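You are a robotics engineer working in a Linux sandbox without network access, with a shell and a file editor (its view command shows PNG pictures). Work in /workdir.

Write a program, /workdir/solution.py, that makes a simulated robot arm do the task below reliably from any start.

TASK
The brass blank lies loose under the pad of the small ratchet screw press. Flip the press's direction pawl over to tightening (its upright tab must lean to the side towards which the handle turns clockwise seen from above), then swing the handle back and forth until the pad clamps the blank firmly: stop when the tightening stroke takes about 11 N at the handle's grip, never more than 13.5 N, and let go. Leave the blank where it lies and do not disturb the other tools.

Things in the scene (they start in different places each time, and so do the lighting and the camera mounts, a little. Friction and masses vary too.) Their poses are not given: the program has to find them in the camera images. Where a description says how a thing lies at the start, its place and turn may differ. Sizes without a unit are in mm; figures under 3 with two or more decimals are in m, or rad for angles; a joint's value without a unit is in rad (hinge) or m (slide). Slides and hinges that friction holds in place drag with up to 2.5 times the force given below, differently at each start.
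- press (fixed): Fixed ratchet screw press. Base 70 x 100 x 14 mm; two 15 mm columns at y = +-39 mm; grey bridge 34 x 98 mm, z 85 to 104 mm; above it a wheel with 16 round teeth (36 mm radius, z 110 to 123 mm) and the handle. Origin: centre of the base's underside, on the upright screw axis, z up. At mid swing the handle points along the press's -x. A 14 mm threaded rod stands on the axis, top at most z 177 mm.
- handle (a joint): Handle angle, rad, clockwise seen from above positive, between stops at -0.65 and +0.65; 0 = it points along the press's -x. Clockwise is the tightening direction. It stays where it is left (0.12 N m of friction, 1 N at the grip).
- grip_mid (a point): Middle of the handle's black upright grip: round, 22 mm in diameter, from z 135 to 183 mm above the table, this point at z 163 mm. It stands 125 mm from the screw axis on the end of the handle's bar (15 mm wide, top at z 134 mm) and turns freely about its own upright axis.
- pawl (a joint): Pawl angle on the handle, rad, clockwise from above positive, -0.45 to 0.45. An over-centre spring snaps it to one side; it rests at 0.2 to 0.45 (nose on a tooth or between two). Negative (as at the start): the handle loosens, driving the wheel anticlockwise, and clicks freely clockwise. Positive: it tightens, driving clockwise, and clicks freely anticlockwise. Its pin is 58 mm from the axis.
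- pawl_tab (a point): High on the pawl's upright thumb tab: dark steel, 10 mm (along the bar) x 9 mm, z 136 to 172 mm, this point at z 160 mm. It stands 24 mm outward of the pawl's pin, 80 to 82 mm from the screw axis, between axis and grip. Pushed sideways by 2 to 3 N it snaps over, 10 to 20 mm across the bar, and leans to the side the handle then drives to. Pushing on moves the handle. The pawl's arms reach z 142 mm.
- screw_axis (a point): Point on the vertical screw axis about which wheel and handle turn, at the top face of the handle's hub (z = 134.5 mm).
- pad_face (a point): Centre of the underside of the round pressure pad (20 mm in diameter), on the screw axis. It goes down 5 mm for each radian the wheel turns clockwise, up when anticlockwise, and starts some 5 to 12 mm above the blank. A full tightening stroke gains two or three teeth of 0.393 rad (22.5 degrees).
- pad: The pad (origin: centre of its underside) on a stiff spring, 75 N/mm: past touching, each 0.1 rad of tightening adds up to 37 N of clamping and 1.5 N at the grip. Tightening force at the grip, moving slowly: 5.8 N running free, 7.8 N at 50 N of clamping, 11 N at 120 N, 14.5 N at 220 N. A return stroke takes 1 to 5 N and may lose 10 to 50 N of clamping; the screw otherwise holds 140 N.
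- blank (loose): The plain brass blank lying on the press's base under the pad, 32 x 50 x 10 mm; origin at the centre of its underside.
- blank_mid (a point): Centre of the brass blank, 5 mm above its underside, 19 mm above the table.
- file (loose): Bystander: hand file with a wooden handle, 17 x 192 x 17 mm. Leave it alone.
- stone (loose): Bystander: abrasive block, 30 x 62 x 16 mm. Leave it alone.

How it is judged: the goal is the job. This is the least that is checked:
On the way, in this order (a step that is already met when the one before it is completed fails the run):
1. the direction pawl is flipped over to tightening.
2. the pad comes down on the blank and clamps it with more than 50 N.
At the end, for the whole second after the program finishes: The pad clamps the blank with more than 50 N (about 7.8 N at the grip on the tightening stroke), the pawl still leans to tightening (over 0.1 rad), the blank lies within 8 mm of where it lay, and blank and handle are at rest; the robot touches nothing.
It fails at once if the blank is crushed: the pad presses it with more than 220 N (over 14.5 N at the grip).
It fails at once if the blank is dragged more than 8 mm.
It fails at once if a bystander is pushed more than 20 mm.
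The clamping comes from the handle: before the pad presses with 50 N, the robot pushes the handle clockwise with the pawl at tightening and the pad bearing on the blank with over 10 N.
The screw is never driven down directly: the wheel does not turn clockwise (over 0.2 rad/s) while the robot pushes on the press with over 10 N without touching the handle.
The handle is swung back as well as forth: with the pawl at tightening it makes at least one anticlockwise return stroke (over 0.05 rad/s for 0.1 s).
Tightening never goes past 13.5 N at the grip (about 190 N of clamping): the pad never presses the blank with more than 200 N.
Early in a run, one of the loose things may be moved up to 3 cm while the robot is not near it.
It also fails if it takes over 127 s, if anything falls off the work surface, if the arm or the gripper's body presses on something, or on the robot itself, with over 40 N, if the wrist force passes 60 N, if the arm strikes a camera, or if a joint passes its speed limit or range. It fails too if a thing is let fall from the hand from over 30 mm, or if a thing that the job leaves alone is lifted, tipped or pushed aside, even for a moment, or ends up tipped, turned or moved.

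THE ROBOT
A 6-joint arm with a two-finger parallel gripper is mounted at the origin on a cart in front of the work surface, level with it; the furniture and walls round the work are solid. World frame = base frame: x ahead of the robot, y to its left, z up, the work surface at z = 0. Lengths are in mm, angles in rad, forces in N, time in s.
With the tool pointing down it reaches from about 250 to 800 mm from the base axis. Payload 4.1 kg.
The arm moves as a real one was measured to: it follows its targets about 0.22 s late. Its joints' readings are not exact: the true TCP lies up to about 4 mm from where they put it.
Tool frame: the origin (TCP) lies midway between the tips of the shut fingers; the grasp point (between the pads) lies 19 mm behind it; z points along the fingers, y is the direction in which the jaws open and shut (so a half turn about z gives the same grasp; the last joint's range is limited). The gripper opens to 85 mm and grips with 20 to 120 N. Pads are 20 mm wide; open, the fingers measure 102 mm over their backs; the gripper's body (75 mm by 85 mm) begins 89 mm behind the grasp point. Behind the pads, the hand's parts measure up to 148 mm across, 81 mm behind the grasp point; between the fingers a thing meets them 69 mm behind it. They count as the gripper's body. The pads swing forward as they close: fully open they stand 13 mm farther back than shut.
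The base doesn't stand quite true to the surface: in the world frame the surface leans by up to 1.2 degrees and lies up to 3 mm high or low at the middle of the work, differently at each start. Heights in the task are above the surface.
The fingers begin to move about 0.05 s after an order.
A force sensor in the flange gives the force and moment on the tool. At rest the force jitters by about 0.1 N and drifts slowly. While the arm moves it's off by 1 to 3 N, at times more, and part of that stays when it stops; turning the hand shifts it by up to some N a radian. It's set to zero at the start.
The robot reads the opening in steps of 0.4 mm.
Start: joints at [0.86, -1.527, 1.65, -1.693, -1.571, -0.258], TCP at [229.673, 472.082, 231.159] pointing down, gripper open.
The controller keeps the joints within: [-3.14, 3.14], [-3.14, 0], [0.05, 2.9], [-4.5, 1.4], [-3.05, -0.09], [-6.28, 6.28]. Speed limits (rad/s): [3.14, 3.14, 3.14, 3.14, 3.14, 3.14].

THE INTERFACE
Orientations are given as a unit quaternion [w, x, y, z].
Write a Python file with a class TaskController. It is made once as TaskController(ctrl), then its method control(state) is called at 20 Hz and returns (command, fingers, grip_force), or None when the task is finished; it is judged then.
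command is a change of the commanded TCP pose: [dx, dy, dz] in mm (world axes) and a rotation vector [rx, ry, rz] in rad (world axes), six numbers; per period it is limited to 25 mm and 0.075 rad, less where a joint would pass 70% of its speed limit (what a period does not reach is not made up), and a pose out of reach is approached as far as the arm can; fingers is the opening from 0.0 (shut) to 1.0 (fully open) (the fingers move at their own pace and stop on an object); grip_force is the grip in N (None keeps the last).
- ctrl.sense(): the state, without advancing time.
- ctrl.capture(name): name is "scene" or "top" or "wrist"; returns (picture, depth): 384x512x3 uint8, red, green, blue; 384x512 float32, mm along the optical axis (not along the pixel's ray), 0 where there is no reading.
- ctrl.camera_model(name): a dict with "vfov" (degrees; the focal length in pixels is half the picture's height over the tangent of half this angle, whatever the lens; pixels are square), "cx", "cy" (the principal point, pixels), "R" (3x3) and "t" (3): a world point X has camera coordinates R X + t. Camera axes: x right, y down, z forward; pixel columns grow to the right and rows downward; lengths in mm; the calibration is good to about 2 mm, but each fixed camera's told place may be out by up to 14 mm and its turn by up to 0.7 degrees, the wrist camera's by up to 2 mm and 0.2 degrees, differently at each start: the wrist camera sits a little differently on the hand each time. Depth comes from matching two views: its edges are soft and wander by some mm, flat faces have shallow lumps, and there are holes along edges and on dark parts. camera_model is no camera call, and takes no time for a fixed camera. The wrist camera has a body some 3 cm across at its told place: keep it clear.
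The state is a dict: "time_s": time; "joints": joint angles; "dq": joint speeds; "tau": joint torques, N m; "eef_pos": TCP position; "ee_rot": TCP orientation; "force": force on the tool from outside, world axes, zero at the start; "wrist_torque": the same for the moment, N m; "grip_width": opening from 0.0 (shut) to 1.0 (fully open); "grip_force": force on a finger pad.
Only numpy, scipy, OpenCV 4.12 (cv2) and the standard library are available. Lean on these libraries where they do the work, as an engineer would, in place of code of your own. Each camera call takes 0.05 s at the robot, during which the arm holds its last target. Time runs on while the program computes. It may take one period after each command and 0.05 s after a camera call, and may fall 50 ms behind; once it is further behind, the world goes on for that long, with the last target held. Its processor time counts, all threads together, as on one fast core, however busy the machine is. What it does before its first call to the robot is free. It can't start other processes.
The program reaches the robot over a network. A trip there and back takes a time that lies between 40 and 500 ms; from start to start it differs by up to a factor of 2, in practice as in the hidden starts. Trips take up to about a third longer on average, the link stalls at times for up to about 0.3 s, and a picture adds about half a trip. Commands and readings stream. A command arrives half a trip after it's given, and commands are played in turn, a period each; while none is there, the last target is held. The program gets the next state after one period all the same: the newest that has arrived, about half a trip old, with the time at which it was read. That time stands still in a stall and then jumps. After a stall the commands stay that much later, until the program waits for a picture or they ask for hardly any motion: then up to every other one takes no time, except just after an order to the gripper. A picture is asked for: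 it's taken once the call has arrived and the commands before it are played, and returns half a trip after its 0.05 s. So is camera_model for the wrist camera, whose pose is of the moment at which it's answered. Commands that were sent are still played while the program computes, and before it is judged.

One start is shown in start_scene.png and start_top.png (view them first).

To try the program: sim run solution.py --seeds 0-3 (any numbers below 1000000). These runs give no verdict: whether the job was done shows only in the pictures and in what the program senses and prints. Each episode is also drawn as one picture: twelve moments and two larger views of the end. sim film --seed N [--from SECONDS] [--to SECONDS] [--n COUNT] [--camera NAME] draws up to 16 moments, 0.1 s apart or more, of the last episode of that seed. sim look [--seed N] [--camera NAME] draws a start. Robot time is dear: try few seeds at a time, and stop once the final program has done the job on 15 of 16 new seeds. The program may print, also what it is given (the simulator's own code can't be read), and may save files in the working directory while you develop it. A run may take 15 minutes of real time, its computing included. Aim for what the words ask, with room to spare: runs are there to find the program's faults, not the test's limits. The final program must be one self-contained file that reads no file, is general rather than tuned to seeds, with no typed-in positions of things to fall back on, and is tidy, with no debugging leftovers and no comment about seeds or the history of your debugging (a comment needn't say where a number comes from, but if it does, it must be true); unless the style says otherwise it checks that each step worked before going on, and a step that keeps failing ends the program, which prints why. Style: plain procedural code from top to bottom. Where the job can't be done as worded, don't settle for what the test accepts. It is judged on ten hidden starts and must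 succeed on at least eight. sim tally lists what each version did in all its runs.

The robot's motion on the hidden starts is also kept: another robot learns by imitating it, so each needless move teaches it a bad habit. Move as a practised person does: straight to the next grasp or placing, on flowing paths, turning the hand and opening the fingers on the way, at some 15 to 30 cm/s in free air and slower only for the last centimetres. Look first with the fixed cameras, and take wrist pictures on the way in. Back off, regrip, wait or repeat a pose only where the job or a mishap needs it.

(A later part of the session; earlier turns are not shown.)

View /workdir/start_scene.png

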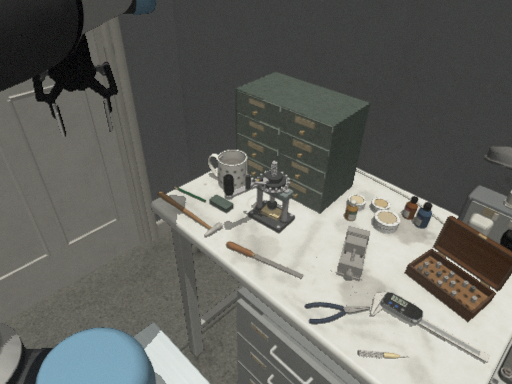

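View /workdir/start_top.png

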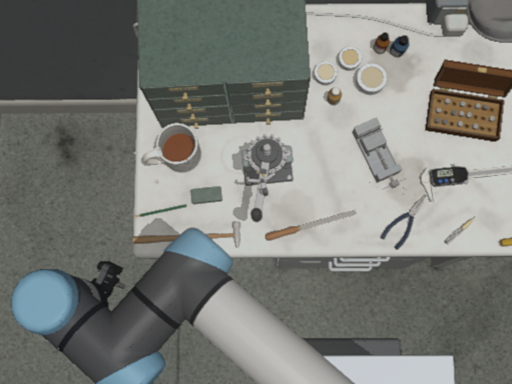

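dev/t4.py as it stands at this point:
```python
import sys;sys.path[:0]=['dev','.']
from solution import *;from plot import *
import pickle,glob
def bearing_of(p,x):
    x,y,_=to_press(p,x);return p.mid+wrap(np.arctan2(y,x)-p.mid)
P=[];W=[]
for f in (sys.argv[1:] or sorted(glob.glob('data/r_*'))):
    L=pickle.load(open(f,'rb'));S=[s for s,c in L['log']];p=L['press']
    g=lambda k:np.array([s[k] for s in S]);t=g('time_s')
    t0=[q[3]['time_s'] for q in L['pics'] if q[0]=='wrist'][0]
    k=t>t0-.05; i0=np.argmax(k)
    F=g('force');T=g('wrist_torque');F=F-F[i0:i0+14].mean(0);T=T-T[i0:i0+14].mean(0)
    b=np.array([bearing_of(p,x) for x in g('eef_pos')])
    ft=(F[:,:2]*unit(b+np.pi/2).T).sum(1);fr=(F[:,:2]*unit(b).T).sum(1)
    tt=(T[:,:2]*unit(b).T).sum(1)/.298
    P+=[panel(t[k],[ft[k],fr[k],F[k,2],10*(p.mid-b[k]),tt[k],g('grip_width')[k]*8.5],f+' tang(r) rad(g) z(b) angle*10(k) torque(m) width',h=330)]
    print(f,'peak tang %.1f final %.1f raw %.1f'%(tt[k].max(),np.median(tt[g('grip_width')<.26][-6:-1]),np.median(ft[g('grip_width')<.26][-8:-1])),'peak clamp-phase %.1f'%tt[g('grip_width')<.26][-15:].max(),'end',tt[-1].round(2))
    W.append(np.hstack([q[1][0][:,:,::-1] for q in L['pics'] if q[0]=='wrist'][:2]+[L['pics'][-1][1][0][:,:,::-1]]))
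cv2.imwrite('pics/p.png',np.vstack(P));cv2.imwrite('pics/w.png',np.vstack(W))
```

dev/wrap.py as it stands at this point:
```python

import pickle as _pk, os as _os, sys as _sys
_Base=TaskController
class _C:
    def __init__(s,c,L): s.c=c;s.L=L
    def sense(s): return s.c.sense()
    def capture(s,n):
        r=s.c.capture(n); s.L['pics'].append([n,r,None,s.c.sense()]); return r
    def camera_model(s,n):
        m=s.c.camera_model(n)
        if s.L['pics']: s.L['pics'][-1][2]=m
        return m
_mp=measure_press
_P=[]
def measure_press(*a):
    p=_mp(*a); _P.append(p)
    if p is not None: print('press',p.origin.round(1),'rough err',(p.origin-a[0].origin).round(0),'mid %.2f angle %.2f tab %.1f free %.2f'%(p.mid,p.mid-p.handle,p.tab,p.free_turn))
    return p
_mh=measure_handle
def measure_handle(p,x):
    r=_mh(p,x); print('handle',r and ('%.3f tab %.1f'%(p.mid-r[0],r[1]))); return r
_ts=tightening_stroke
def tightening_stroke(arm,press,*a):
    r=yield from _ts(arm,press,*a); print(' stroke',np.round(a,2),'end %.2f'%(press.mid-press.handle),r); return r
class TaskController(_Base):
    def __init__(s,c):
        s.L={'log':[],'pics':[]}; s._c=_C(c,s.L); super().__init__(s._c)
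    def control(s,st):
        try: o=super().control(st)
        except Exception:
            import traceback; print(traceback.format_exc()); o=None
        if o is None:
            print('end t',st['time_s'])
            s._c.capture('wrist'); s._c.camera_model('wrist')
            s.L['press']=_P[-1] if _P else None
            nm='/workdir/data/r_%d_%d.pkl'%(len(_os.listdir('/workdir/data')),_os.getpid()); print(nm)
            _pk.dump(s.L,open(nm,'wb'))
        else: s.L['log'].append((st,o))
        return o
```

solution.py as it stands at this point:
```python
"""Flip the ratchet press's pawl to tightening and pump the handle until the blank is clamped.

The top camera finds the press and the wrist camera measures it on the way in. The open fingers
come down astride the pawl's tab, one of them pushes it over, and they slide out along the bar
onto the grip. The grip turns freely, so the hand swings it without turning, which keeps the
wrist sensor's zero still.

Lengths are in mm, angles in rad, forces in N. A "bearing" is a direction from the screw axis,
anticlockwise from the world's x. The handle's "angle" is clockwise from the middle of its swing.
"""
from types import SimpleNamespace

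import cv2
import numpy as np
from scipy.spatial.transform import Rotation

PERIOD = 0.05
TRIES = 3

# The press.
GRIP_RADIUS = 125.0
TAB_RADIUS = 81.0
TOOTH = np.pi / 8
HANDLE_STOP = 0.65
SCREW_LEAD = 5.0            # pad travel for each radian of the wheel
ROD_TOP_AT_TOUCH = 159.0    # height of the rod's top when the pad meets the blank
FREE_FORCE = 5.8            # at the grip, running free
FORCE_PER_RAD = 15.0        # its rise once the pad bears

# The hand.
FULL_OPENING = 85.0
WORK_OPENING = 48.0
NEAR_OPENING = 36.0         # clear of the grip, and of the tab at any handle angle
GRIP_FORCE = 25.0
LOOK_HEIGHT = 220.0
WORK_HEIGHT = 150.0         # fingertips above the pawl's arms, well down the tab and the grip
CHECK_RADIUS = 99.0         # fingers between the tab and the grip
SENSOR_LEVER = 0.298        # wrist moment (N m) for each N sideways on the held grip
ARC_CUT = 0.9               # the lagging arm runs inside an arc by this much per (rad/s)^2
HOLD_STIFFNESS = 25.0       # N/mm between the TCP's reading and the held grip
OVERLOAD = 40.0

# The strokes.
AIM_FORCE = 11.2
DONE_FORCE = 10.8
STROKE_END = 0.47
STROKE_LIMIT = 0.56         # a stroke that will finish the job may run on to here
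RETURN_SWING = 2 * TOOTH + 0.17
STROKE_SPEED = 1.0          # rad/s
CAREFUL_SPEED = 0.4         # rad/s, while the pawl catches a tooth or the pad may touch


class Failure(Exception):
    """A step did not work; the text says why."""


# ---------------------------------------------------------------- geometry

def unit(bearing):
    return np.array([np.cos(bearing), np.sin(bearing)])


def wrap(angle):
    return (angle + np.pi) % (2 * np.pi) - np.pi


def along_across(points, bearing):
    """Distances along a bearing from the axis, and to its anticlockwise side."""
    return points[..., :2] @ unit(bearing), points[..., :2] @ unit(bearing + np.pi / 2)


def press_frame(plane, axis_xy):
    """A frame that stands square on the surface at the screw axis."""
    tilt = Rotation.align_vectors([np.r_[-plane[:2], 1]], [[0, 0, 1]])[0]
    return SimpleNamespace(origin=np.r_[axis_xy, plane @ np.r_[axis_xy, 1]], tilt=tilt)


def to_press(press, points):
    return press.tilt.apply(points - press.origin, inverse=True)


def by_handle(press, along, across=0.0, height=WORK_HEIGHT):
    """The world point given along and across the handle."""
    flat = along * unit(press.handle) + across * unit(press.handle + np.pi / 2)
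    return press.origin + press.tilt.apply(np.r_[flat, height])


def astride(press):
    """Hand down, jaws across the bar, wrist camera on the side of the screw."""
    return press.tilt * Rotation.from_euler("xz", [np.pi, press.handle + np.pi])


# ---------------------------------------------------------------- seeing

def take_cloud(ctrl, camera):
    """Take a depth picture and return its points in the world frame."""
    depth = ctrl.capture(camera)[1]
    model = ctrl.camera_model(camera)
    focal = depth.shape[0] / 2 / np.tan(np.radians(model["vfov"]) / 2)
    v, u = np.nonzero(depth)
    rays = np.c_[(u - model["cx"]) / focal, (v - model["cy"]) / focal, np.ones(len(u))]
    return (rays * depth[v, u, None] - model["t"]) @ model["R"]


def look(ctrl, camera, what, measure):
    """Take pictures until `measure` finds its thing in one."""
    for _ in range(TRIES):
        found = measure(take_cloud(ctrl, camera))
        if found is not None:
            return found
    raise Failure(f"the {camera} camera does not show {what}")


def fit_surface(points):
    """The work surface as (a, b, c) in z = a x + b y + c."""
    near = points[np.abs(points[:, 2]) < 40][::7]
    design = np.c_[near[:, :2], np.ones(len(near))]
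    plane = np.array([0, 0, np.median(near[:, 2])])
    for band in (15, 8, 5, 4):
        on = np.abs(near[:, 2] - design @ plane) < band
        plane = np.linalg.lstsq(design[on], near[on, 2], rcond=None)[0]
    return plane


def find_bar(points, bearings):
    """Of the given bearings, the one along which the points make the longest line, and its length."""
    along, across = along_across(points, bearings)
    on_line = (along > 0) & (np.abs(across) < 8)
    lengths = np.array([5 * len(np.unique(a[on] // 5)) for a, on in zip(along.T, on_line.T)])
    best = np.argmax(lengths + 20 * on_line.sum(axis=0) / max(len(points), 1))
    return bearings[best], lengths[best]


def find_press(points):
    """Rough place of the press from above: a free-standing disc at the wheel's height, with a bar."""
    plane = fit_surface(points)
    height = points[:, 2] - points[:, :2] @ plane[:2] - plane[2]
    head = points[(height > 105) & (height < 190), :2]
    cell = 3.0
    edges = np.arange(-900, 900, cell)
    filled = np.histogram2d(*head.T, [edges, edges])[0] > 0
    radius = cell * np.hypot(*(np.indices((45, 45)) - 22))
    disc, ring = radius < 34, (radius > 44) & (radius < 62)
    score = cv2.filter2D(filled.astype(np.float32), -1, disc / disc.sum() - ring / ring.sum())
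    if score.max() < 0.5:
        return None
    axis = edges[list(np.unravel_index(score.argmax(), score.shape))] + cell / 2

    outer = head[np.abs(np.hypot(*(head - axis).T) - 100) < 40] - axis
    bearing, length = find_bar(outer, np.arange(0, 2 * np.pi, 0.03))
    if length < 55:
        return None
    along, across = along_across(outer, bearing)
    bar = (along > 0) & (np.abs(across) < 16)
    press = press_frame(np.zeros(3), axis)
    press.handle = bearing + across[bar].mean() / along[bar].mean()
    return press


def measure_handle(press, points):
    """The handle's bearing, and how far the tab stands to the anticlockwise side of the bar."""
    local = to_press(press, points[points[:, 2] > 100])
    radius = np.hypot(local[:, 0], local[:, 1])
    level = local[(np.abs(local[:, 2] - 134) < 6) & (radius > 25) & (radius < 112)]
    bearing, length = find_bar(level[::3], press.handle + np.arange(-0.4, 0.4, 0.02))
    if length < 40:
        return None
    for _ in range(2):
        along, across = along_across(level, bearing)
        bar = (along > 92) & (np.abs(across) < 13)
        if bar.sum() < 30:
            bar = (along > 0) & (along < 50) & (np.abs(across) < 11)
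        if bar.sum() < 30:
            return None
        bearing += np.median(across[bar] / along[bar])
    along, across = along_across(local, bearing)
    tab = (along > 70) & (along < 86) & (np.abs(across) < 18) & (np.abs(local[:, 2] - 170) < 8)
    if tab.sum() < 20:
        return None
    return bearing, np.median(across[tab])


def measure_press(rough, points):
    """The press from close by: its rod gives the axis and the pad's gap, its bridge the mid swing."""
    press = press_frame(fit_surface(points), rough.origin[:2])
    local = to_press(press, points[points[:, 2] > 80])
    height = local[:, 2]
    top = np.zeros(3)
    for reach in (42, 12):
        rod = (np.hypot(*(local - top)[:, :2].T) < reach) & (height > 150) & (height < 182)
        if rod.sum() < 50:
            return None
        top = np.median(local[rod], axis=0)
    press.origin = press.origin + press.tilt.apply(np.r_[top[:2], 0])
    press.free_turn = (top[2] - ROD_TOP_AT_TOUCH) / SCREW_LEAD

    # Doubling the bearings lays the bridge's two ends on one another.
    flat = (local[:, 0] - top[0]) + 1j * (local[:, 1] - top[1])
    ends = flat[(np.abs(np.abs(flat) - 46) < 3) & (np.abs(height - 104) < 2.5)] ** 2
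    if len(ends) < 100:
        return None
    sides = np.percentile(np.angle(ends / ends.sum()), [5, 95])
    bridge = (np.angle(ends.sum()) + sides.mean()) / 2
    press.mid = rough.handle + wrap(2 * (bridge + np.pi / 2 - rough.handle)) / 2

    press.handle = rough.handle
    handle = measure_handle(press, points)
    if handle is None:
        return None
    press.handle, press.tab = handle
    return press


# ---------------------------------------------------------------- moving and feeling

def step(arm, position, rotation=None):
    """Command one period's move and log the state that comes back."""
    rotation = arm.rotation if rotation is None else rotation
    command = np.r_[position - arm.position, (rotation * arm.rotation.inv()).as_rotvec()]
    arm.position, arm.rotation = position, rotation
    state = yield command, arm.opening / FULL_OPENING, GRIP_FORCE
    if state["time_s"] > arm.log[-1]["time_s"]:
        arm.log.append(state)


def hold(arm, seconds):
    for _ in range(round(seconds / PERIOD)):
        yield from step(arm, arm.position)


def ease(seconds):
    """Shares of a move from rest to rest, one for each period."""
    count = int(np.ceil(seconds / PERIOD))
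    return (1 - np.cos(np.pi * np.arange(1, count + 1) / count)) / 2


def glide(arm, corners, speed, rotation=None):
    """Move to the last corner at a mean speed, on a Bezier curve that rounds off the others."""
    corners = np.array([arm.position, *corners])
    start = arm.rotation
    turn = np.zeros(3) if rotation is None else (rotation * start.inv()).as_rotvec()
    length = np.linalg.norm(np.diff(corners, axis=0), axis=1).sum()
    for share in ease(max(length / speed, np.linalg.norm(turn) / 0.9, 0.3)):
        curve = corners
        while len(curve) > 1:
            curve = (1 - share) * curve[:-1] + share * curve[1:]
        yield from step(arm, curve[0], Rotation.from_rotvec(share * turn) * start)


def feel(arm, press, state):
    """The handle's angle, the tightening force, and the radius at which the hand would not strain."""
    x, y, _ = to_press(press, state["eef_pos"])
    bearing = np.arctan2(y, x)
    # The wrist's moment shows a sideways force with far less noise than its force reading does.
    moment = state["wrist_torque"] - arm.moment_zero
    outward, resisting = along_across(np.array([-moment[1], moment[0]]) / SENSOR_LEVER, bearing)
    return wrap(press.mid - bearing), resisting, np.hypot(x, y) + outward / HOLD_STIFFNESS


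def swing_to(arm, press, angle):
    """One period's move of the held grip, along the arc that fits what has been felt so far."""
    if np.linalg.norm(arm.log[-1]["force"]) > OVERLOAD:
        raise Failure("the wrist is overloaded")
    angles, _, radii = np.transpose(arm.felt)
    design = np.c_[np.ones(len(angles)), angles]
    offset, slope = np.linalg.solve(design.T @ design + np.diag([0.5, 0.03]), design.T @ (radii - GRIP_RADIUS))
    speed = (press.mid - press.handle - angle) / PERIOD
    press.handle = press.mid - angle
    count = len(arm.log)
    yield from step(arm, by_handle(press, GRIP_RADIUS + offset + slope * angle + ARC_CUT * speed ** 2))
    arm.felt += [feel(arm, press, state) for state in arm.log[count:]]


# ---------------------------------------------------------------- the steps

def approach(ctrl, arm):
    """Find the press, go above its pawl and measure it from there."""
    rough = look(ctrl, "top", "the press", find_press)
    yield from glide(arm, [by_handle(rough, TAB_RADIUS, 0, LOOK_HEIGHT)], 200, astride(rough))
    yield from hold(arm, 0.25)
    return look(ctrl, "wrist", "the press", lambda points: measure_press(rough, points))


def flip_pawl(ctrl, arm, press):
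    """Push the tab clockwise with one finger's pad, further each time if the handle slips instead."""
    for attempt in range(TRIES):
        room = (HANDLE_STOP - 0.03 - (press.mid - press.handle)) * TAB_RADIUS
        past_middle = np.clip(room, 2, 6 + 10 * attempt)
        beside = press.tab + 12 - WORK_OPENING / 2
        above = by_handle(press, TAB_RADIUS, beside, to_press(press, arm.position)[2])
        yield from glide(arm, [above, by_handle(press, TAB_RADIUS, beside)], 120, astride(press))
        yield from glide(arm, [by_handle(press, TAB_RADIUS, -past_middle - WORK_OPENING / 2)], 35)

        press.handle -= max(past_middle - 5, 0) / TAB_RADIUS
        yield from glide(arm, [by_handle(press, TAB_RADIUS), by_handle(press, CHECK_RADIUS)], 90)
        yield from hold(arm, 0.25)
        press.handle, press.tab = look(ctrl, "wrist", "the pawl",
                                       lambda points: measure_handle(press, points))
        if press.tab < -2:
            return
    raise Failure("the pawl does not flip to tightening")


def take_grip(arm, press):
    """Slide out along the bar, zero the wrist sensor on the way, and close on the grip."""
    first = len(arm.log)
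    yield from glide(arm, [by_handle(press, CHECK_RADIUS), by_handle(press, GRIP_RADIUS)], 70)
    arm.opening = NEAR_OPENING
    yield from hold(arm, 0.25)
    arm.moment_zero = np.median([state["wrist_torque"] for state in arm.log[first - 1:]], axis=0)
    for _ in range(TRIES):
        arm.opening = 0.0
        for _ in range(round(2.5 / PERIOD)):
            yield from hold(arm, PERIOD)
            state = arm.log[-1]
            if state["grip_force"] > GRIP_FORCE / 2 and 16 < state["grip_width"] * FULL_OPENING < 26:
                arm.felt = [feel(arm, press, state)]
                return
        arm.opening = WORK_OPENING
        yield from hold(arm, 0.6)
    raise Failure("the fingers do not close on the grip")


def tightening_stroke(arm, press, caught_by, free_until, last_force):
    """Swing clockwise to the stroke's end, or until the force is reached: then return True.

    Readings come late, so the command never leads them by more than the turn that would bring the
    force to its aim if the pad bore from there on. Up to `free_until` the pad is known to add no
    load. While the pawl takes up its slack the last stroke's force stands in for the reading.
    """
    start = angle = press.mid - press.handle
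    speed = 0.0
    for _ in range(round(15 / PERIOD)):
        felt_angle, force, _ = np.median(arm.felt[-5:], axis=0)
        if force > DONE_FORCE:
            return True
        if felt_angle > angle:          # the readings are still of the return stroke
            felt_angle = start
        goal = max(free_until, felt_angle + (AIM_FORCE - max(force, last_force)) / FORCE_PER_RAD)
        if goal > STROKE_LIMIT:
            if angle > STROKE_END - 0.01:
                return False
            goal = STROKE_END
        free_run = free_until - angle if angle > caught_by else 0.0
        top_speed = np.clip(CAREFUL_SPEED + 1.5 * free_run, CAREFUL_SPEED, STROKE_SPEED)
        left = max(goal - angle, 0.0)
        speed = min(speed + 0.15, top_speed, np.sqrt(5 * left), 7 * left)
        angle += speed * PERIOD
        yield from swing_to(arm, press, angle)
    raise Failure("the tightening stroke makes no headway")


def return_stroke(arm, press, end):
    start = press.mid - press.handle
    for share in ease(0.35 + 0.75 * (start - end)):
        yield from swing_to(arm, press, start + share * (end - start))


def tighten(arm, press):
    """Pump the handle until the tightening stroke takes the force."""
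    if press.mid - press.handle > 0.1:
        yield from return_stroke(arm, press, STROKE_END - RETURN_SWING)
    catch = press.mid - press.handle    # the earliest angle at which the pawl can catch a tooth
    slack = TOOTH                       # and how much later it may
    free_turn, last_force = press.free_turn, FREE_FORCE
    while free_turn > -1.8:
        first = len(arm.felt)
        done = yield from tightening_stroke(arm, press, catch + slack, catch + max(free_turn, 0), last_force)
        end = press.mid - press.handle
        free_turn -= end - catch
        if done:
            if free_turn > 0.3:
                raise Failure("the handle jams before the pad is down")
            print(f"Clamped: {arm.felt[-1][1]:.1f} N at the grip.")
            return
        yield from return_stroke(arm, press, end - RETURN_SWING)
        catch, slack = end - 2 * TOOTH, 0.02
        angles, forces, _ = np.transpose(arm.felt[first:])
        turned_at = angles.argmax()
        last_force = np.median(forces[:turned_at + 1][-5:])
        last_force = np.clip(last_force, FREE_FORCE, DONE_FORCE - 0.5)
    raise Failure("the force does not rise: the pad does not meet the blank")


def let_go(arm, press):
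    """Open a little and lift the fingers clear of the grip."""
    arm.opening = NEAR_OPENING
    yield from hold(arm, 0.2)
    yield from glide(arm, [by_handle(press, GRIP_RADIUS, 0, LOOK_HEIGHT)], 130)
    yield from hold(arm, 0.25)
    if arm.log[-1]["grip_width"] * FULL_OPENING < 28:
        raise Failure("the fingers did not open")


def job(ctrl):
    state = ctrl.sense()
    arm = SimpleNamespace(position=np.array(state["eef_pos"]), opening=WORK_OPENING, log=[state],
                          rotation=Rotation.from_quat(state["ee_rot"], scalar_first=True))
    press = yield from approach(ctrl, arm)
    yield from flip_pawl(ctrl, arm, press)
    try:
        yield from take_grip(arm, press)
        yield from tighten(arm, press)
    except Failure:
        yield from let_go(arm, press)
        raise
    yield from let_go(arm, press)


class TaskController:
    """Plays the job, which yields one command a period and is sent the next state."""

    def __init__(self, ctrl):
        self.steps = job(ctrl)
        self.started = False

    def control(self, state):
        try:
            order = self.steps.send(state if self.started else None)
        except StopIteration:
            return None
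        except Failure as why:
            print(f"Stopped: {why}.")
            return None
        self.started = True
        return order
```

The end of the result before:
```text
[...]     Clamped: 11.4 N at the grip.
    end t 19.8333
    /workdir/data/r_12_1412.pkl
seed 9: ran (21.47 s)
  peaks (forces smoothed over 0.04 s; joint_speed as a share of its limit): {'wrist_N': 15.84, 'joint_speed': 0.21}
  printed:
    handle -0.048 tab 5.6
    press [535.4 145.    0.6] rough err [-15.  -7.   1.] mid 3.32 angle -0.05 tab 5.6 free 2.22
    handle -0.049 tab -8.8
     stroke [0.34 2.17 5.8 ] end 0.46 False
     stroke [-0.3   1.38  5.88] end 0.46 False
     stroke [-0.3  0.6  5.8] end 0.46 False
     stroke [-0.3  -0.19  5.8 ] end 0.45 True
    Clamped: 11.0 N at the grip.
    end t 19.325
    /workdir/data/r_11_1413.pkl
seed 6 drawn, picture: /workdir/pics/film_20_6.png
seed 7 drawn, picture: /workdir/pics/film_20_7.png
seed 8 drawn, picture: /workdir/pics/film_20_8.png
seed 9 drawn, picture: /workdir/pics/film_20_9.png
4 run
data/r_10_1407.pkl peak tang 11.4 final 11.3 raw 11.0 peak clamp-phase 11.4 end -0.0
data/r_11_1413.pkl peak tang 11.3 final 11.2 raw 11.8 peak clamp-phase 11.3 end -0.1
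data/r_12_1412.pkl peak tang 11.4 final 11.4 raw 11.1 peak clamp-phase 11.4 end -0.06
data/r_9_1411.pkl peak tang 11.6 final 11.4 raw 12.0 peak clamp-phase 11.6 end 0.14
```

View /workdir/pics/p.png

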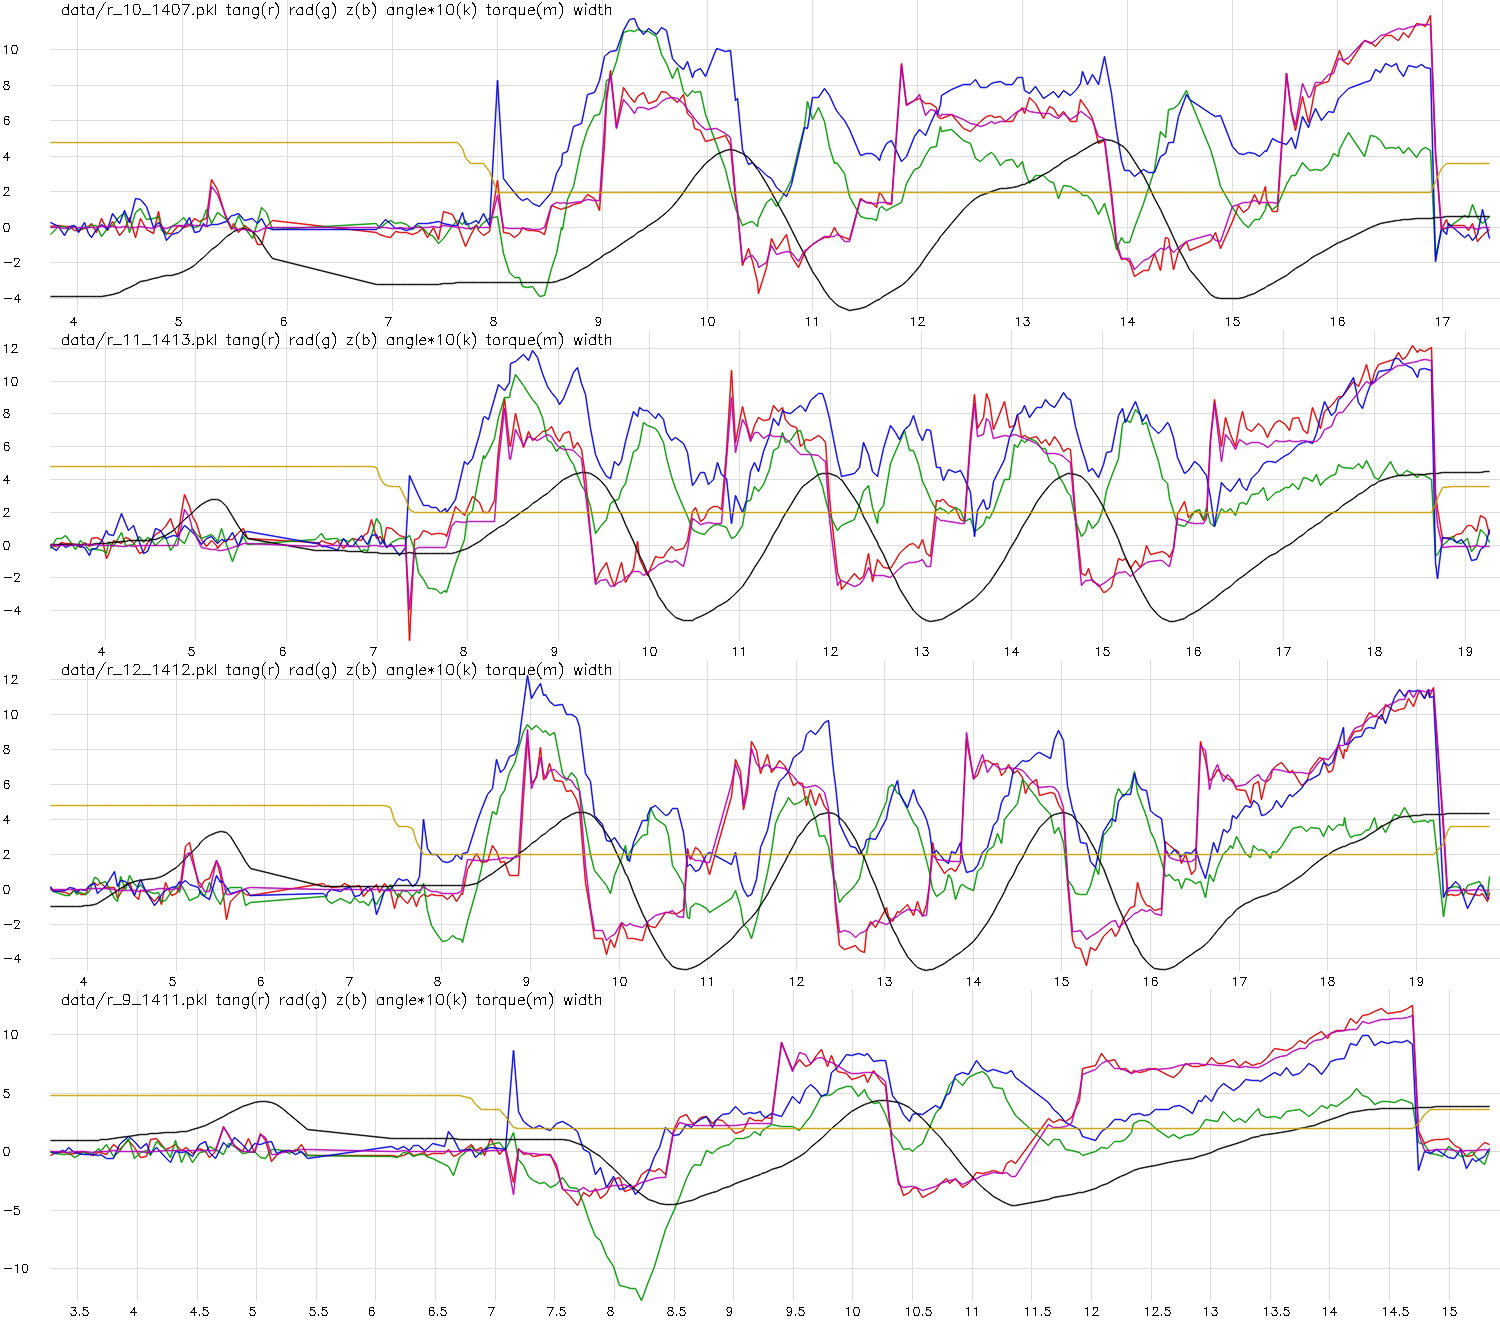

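```bash
cd /workdir; sed -i 's/^AIM_FORCE = 11.2/AIM_FORCE = 11.0/; s/^DONE_FORCE = 10.8/DONE_FORCE = 10.65/' solution.py
python3 - <<'E'
s=open('dev/wrap.py').read()
s=s.replace("s._c.capture('wrist'); s._c.camera_model('wrist')","s.L['scene']=(s._c.c.capture('scene'),s._c.c.camera_model('scene')); s._c.capture('wrist'); s._c.camera_model('wrist')")
open('dev/wrap.py','w').write(s)
E
cat > dev/t8.py <<'E'
import sys;sys.path[:0]=['dev','.']
from solution import *
import pickle,glob
class C:
    def __init__(s,p,m):s.p=p;s.m=m
    def capture(s,n):return s.p
    def camera_model(s,n):return s.m
W=[]
for f in sorted(glob.glob('data/r_*')):
    L=pickle.load(open(f,'rb'));p=L['press'];q=L['pics'][-1]
    X=take_cloud(C(q[1],q[2]),'');Q=to_press(p,X);r=np.hypot(Q[:,0],Q[:,1])
    rod=np.median(Q[(r<5)&(Q[:,2]>150),2]);hub=np.median(Q[(r>11)&(r<17)&(abs(Q[:,2]-135)<5),2])
    h=measure_handle(p,X)
    print(f,'rod %.1f hub %.1f'%(rod,hub),'end tab',h and round(h[1],1),'handle moved',h and round(h[0]-p.handle,3))
    (im,_),m=L['scene'];c=m['R']@(p.origin+[0,0,40])+m['t'];fo=192/np.tan(np.radians(m['vfov'])/2);u,v=(c[:2]/c[2]*fo+[m['cx'],m['cy']]).astype(int)
    W.append(cv2.resize(im[v-45:v+45,u-45:u+45,::-1],None,fx=4,fy=4,interpolation=cv2.INTER_CUBIC))
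while len(W)%4:W.append(W[0]*0)
cv2.imwrite('pics/s.png',np.vstack([np.hstack(W[i:i+4]) for i in range(0,len(W),4)]))
E
mv data/r_* old/; sed 's/past_middle = np.clip(room, 2, 6 + 10 \* attempt)/past_middle = np.clip(room, 2, 6 + 10 * attempt) if attempt else -11/' solution.py | cat - dev/wrap.py > dev/retry.py; sim run dev/retry.py --seeds 10; python3 dev/t4.py; python3 dev/t8.py
```

View /workdir/pics/p.png

```text
seed 10: ran (25.2 s)
  peaks (forces smoothed over 0.04 s; joint_speed as a share of its limit): {'wrist_N': 13.63, 'joint_speed': 0.24}
  printed:
    handle 0.412 tab 7.0
    press [5.510e+02 1.218e+02 1.000e-01] rough err [-2. -3.  0.] mid 2.88 angle 0.41 tab 7.0 free 1.76
    handle 0.428 tab 9.3
    handle 0.551 tab -10.6
     stroke [-0.09  1.27  5.8 ] end 0.46 False
     stroke [-0.3   0.49  5.8 ] end 0.50 False
     stroke [-0.27 -0.29  5.9 ] end 0.40 True
    Clamped: 10.8 N at the grip.
    end t 22.125
    /workdir/data/r_9_1503.pkl
seed 10 drawn, picture: /workdir/pics/film_21_10.png
1 run
data/r_9_1503.pkl peak tang 11.0 final 10.9 raw 11.6 peak clamp-phase 11.0 end -0.05
data/r_9_1503.pkl rod 157.4 hub 135.4 end tab -10.7 handle moved 0.028
```

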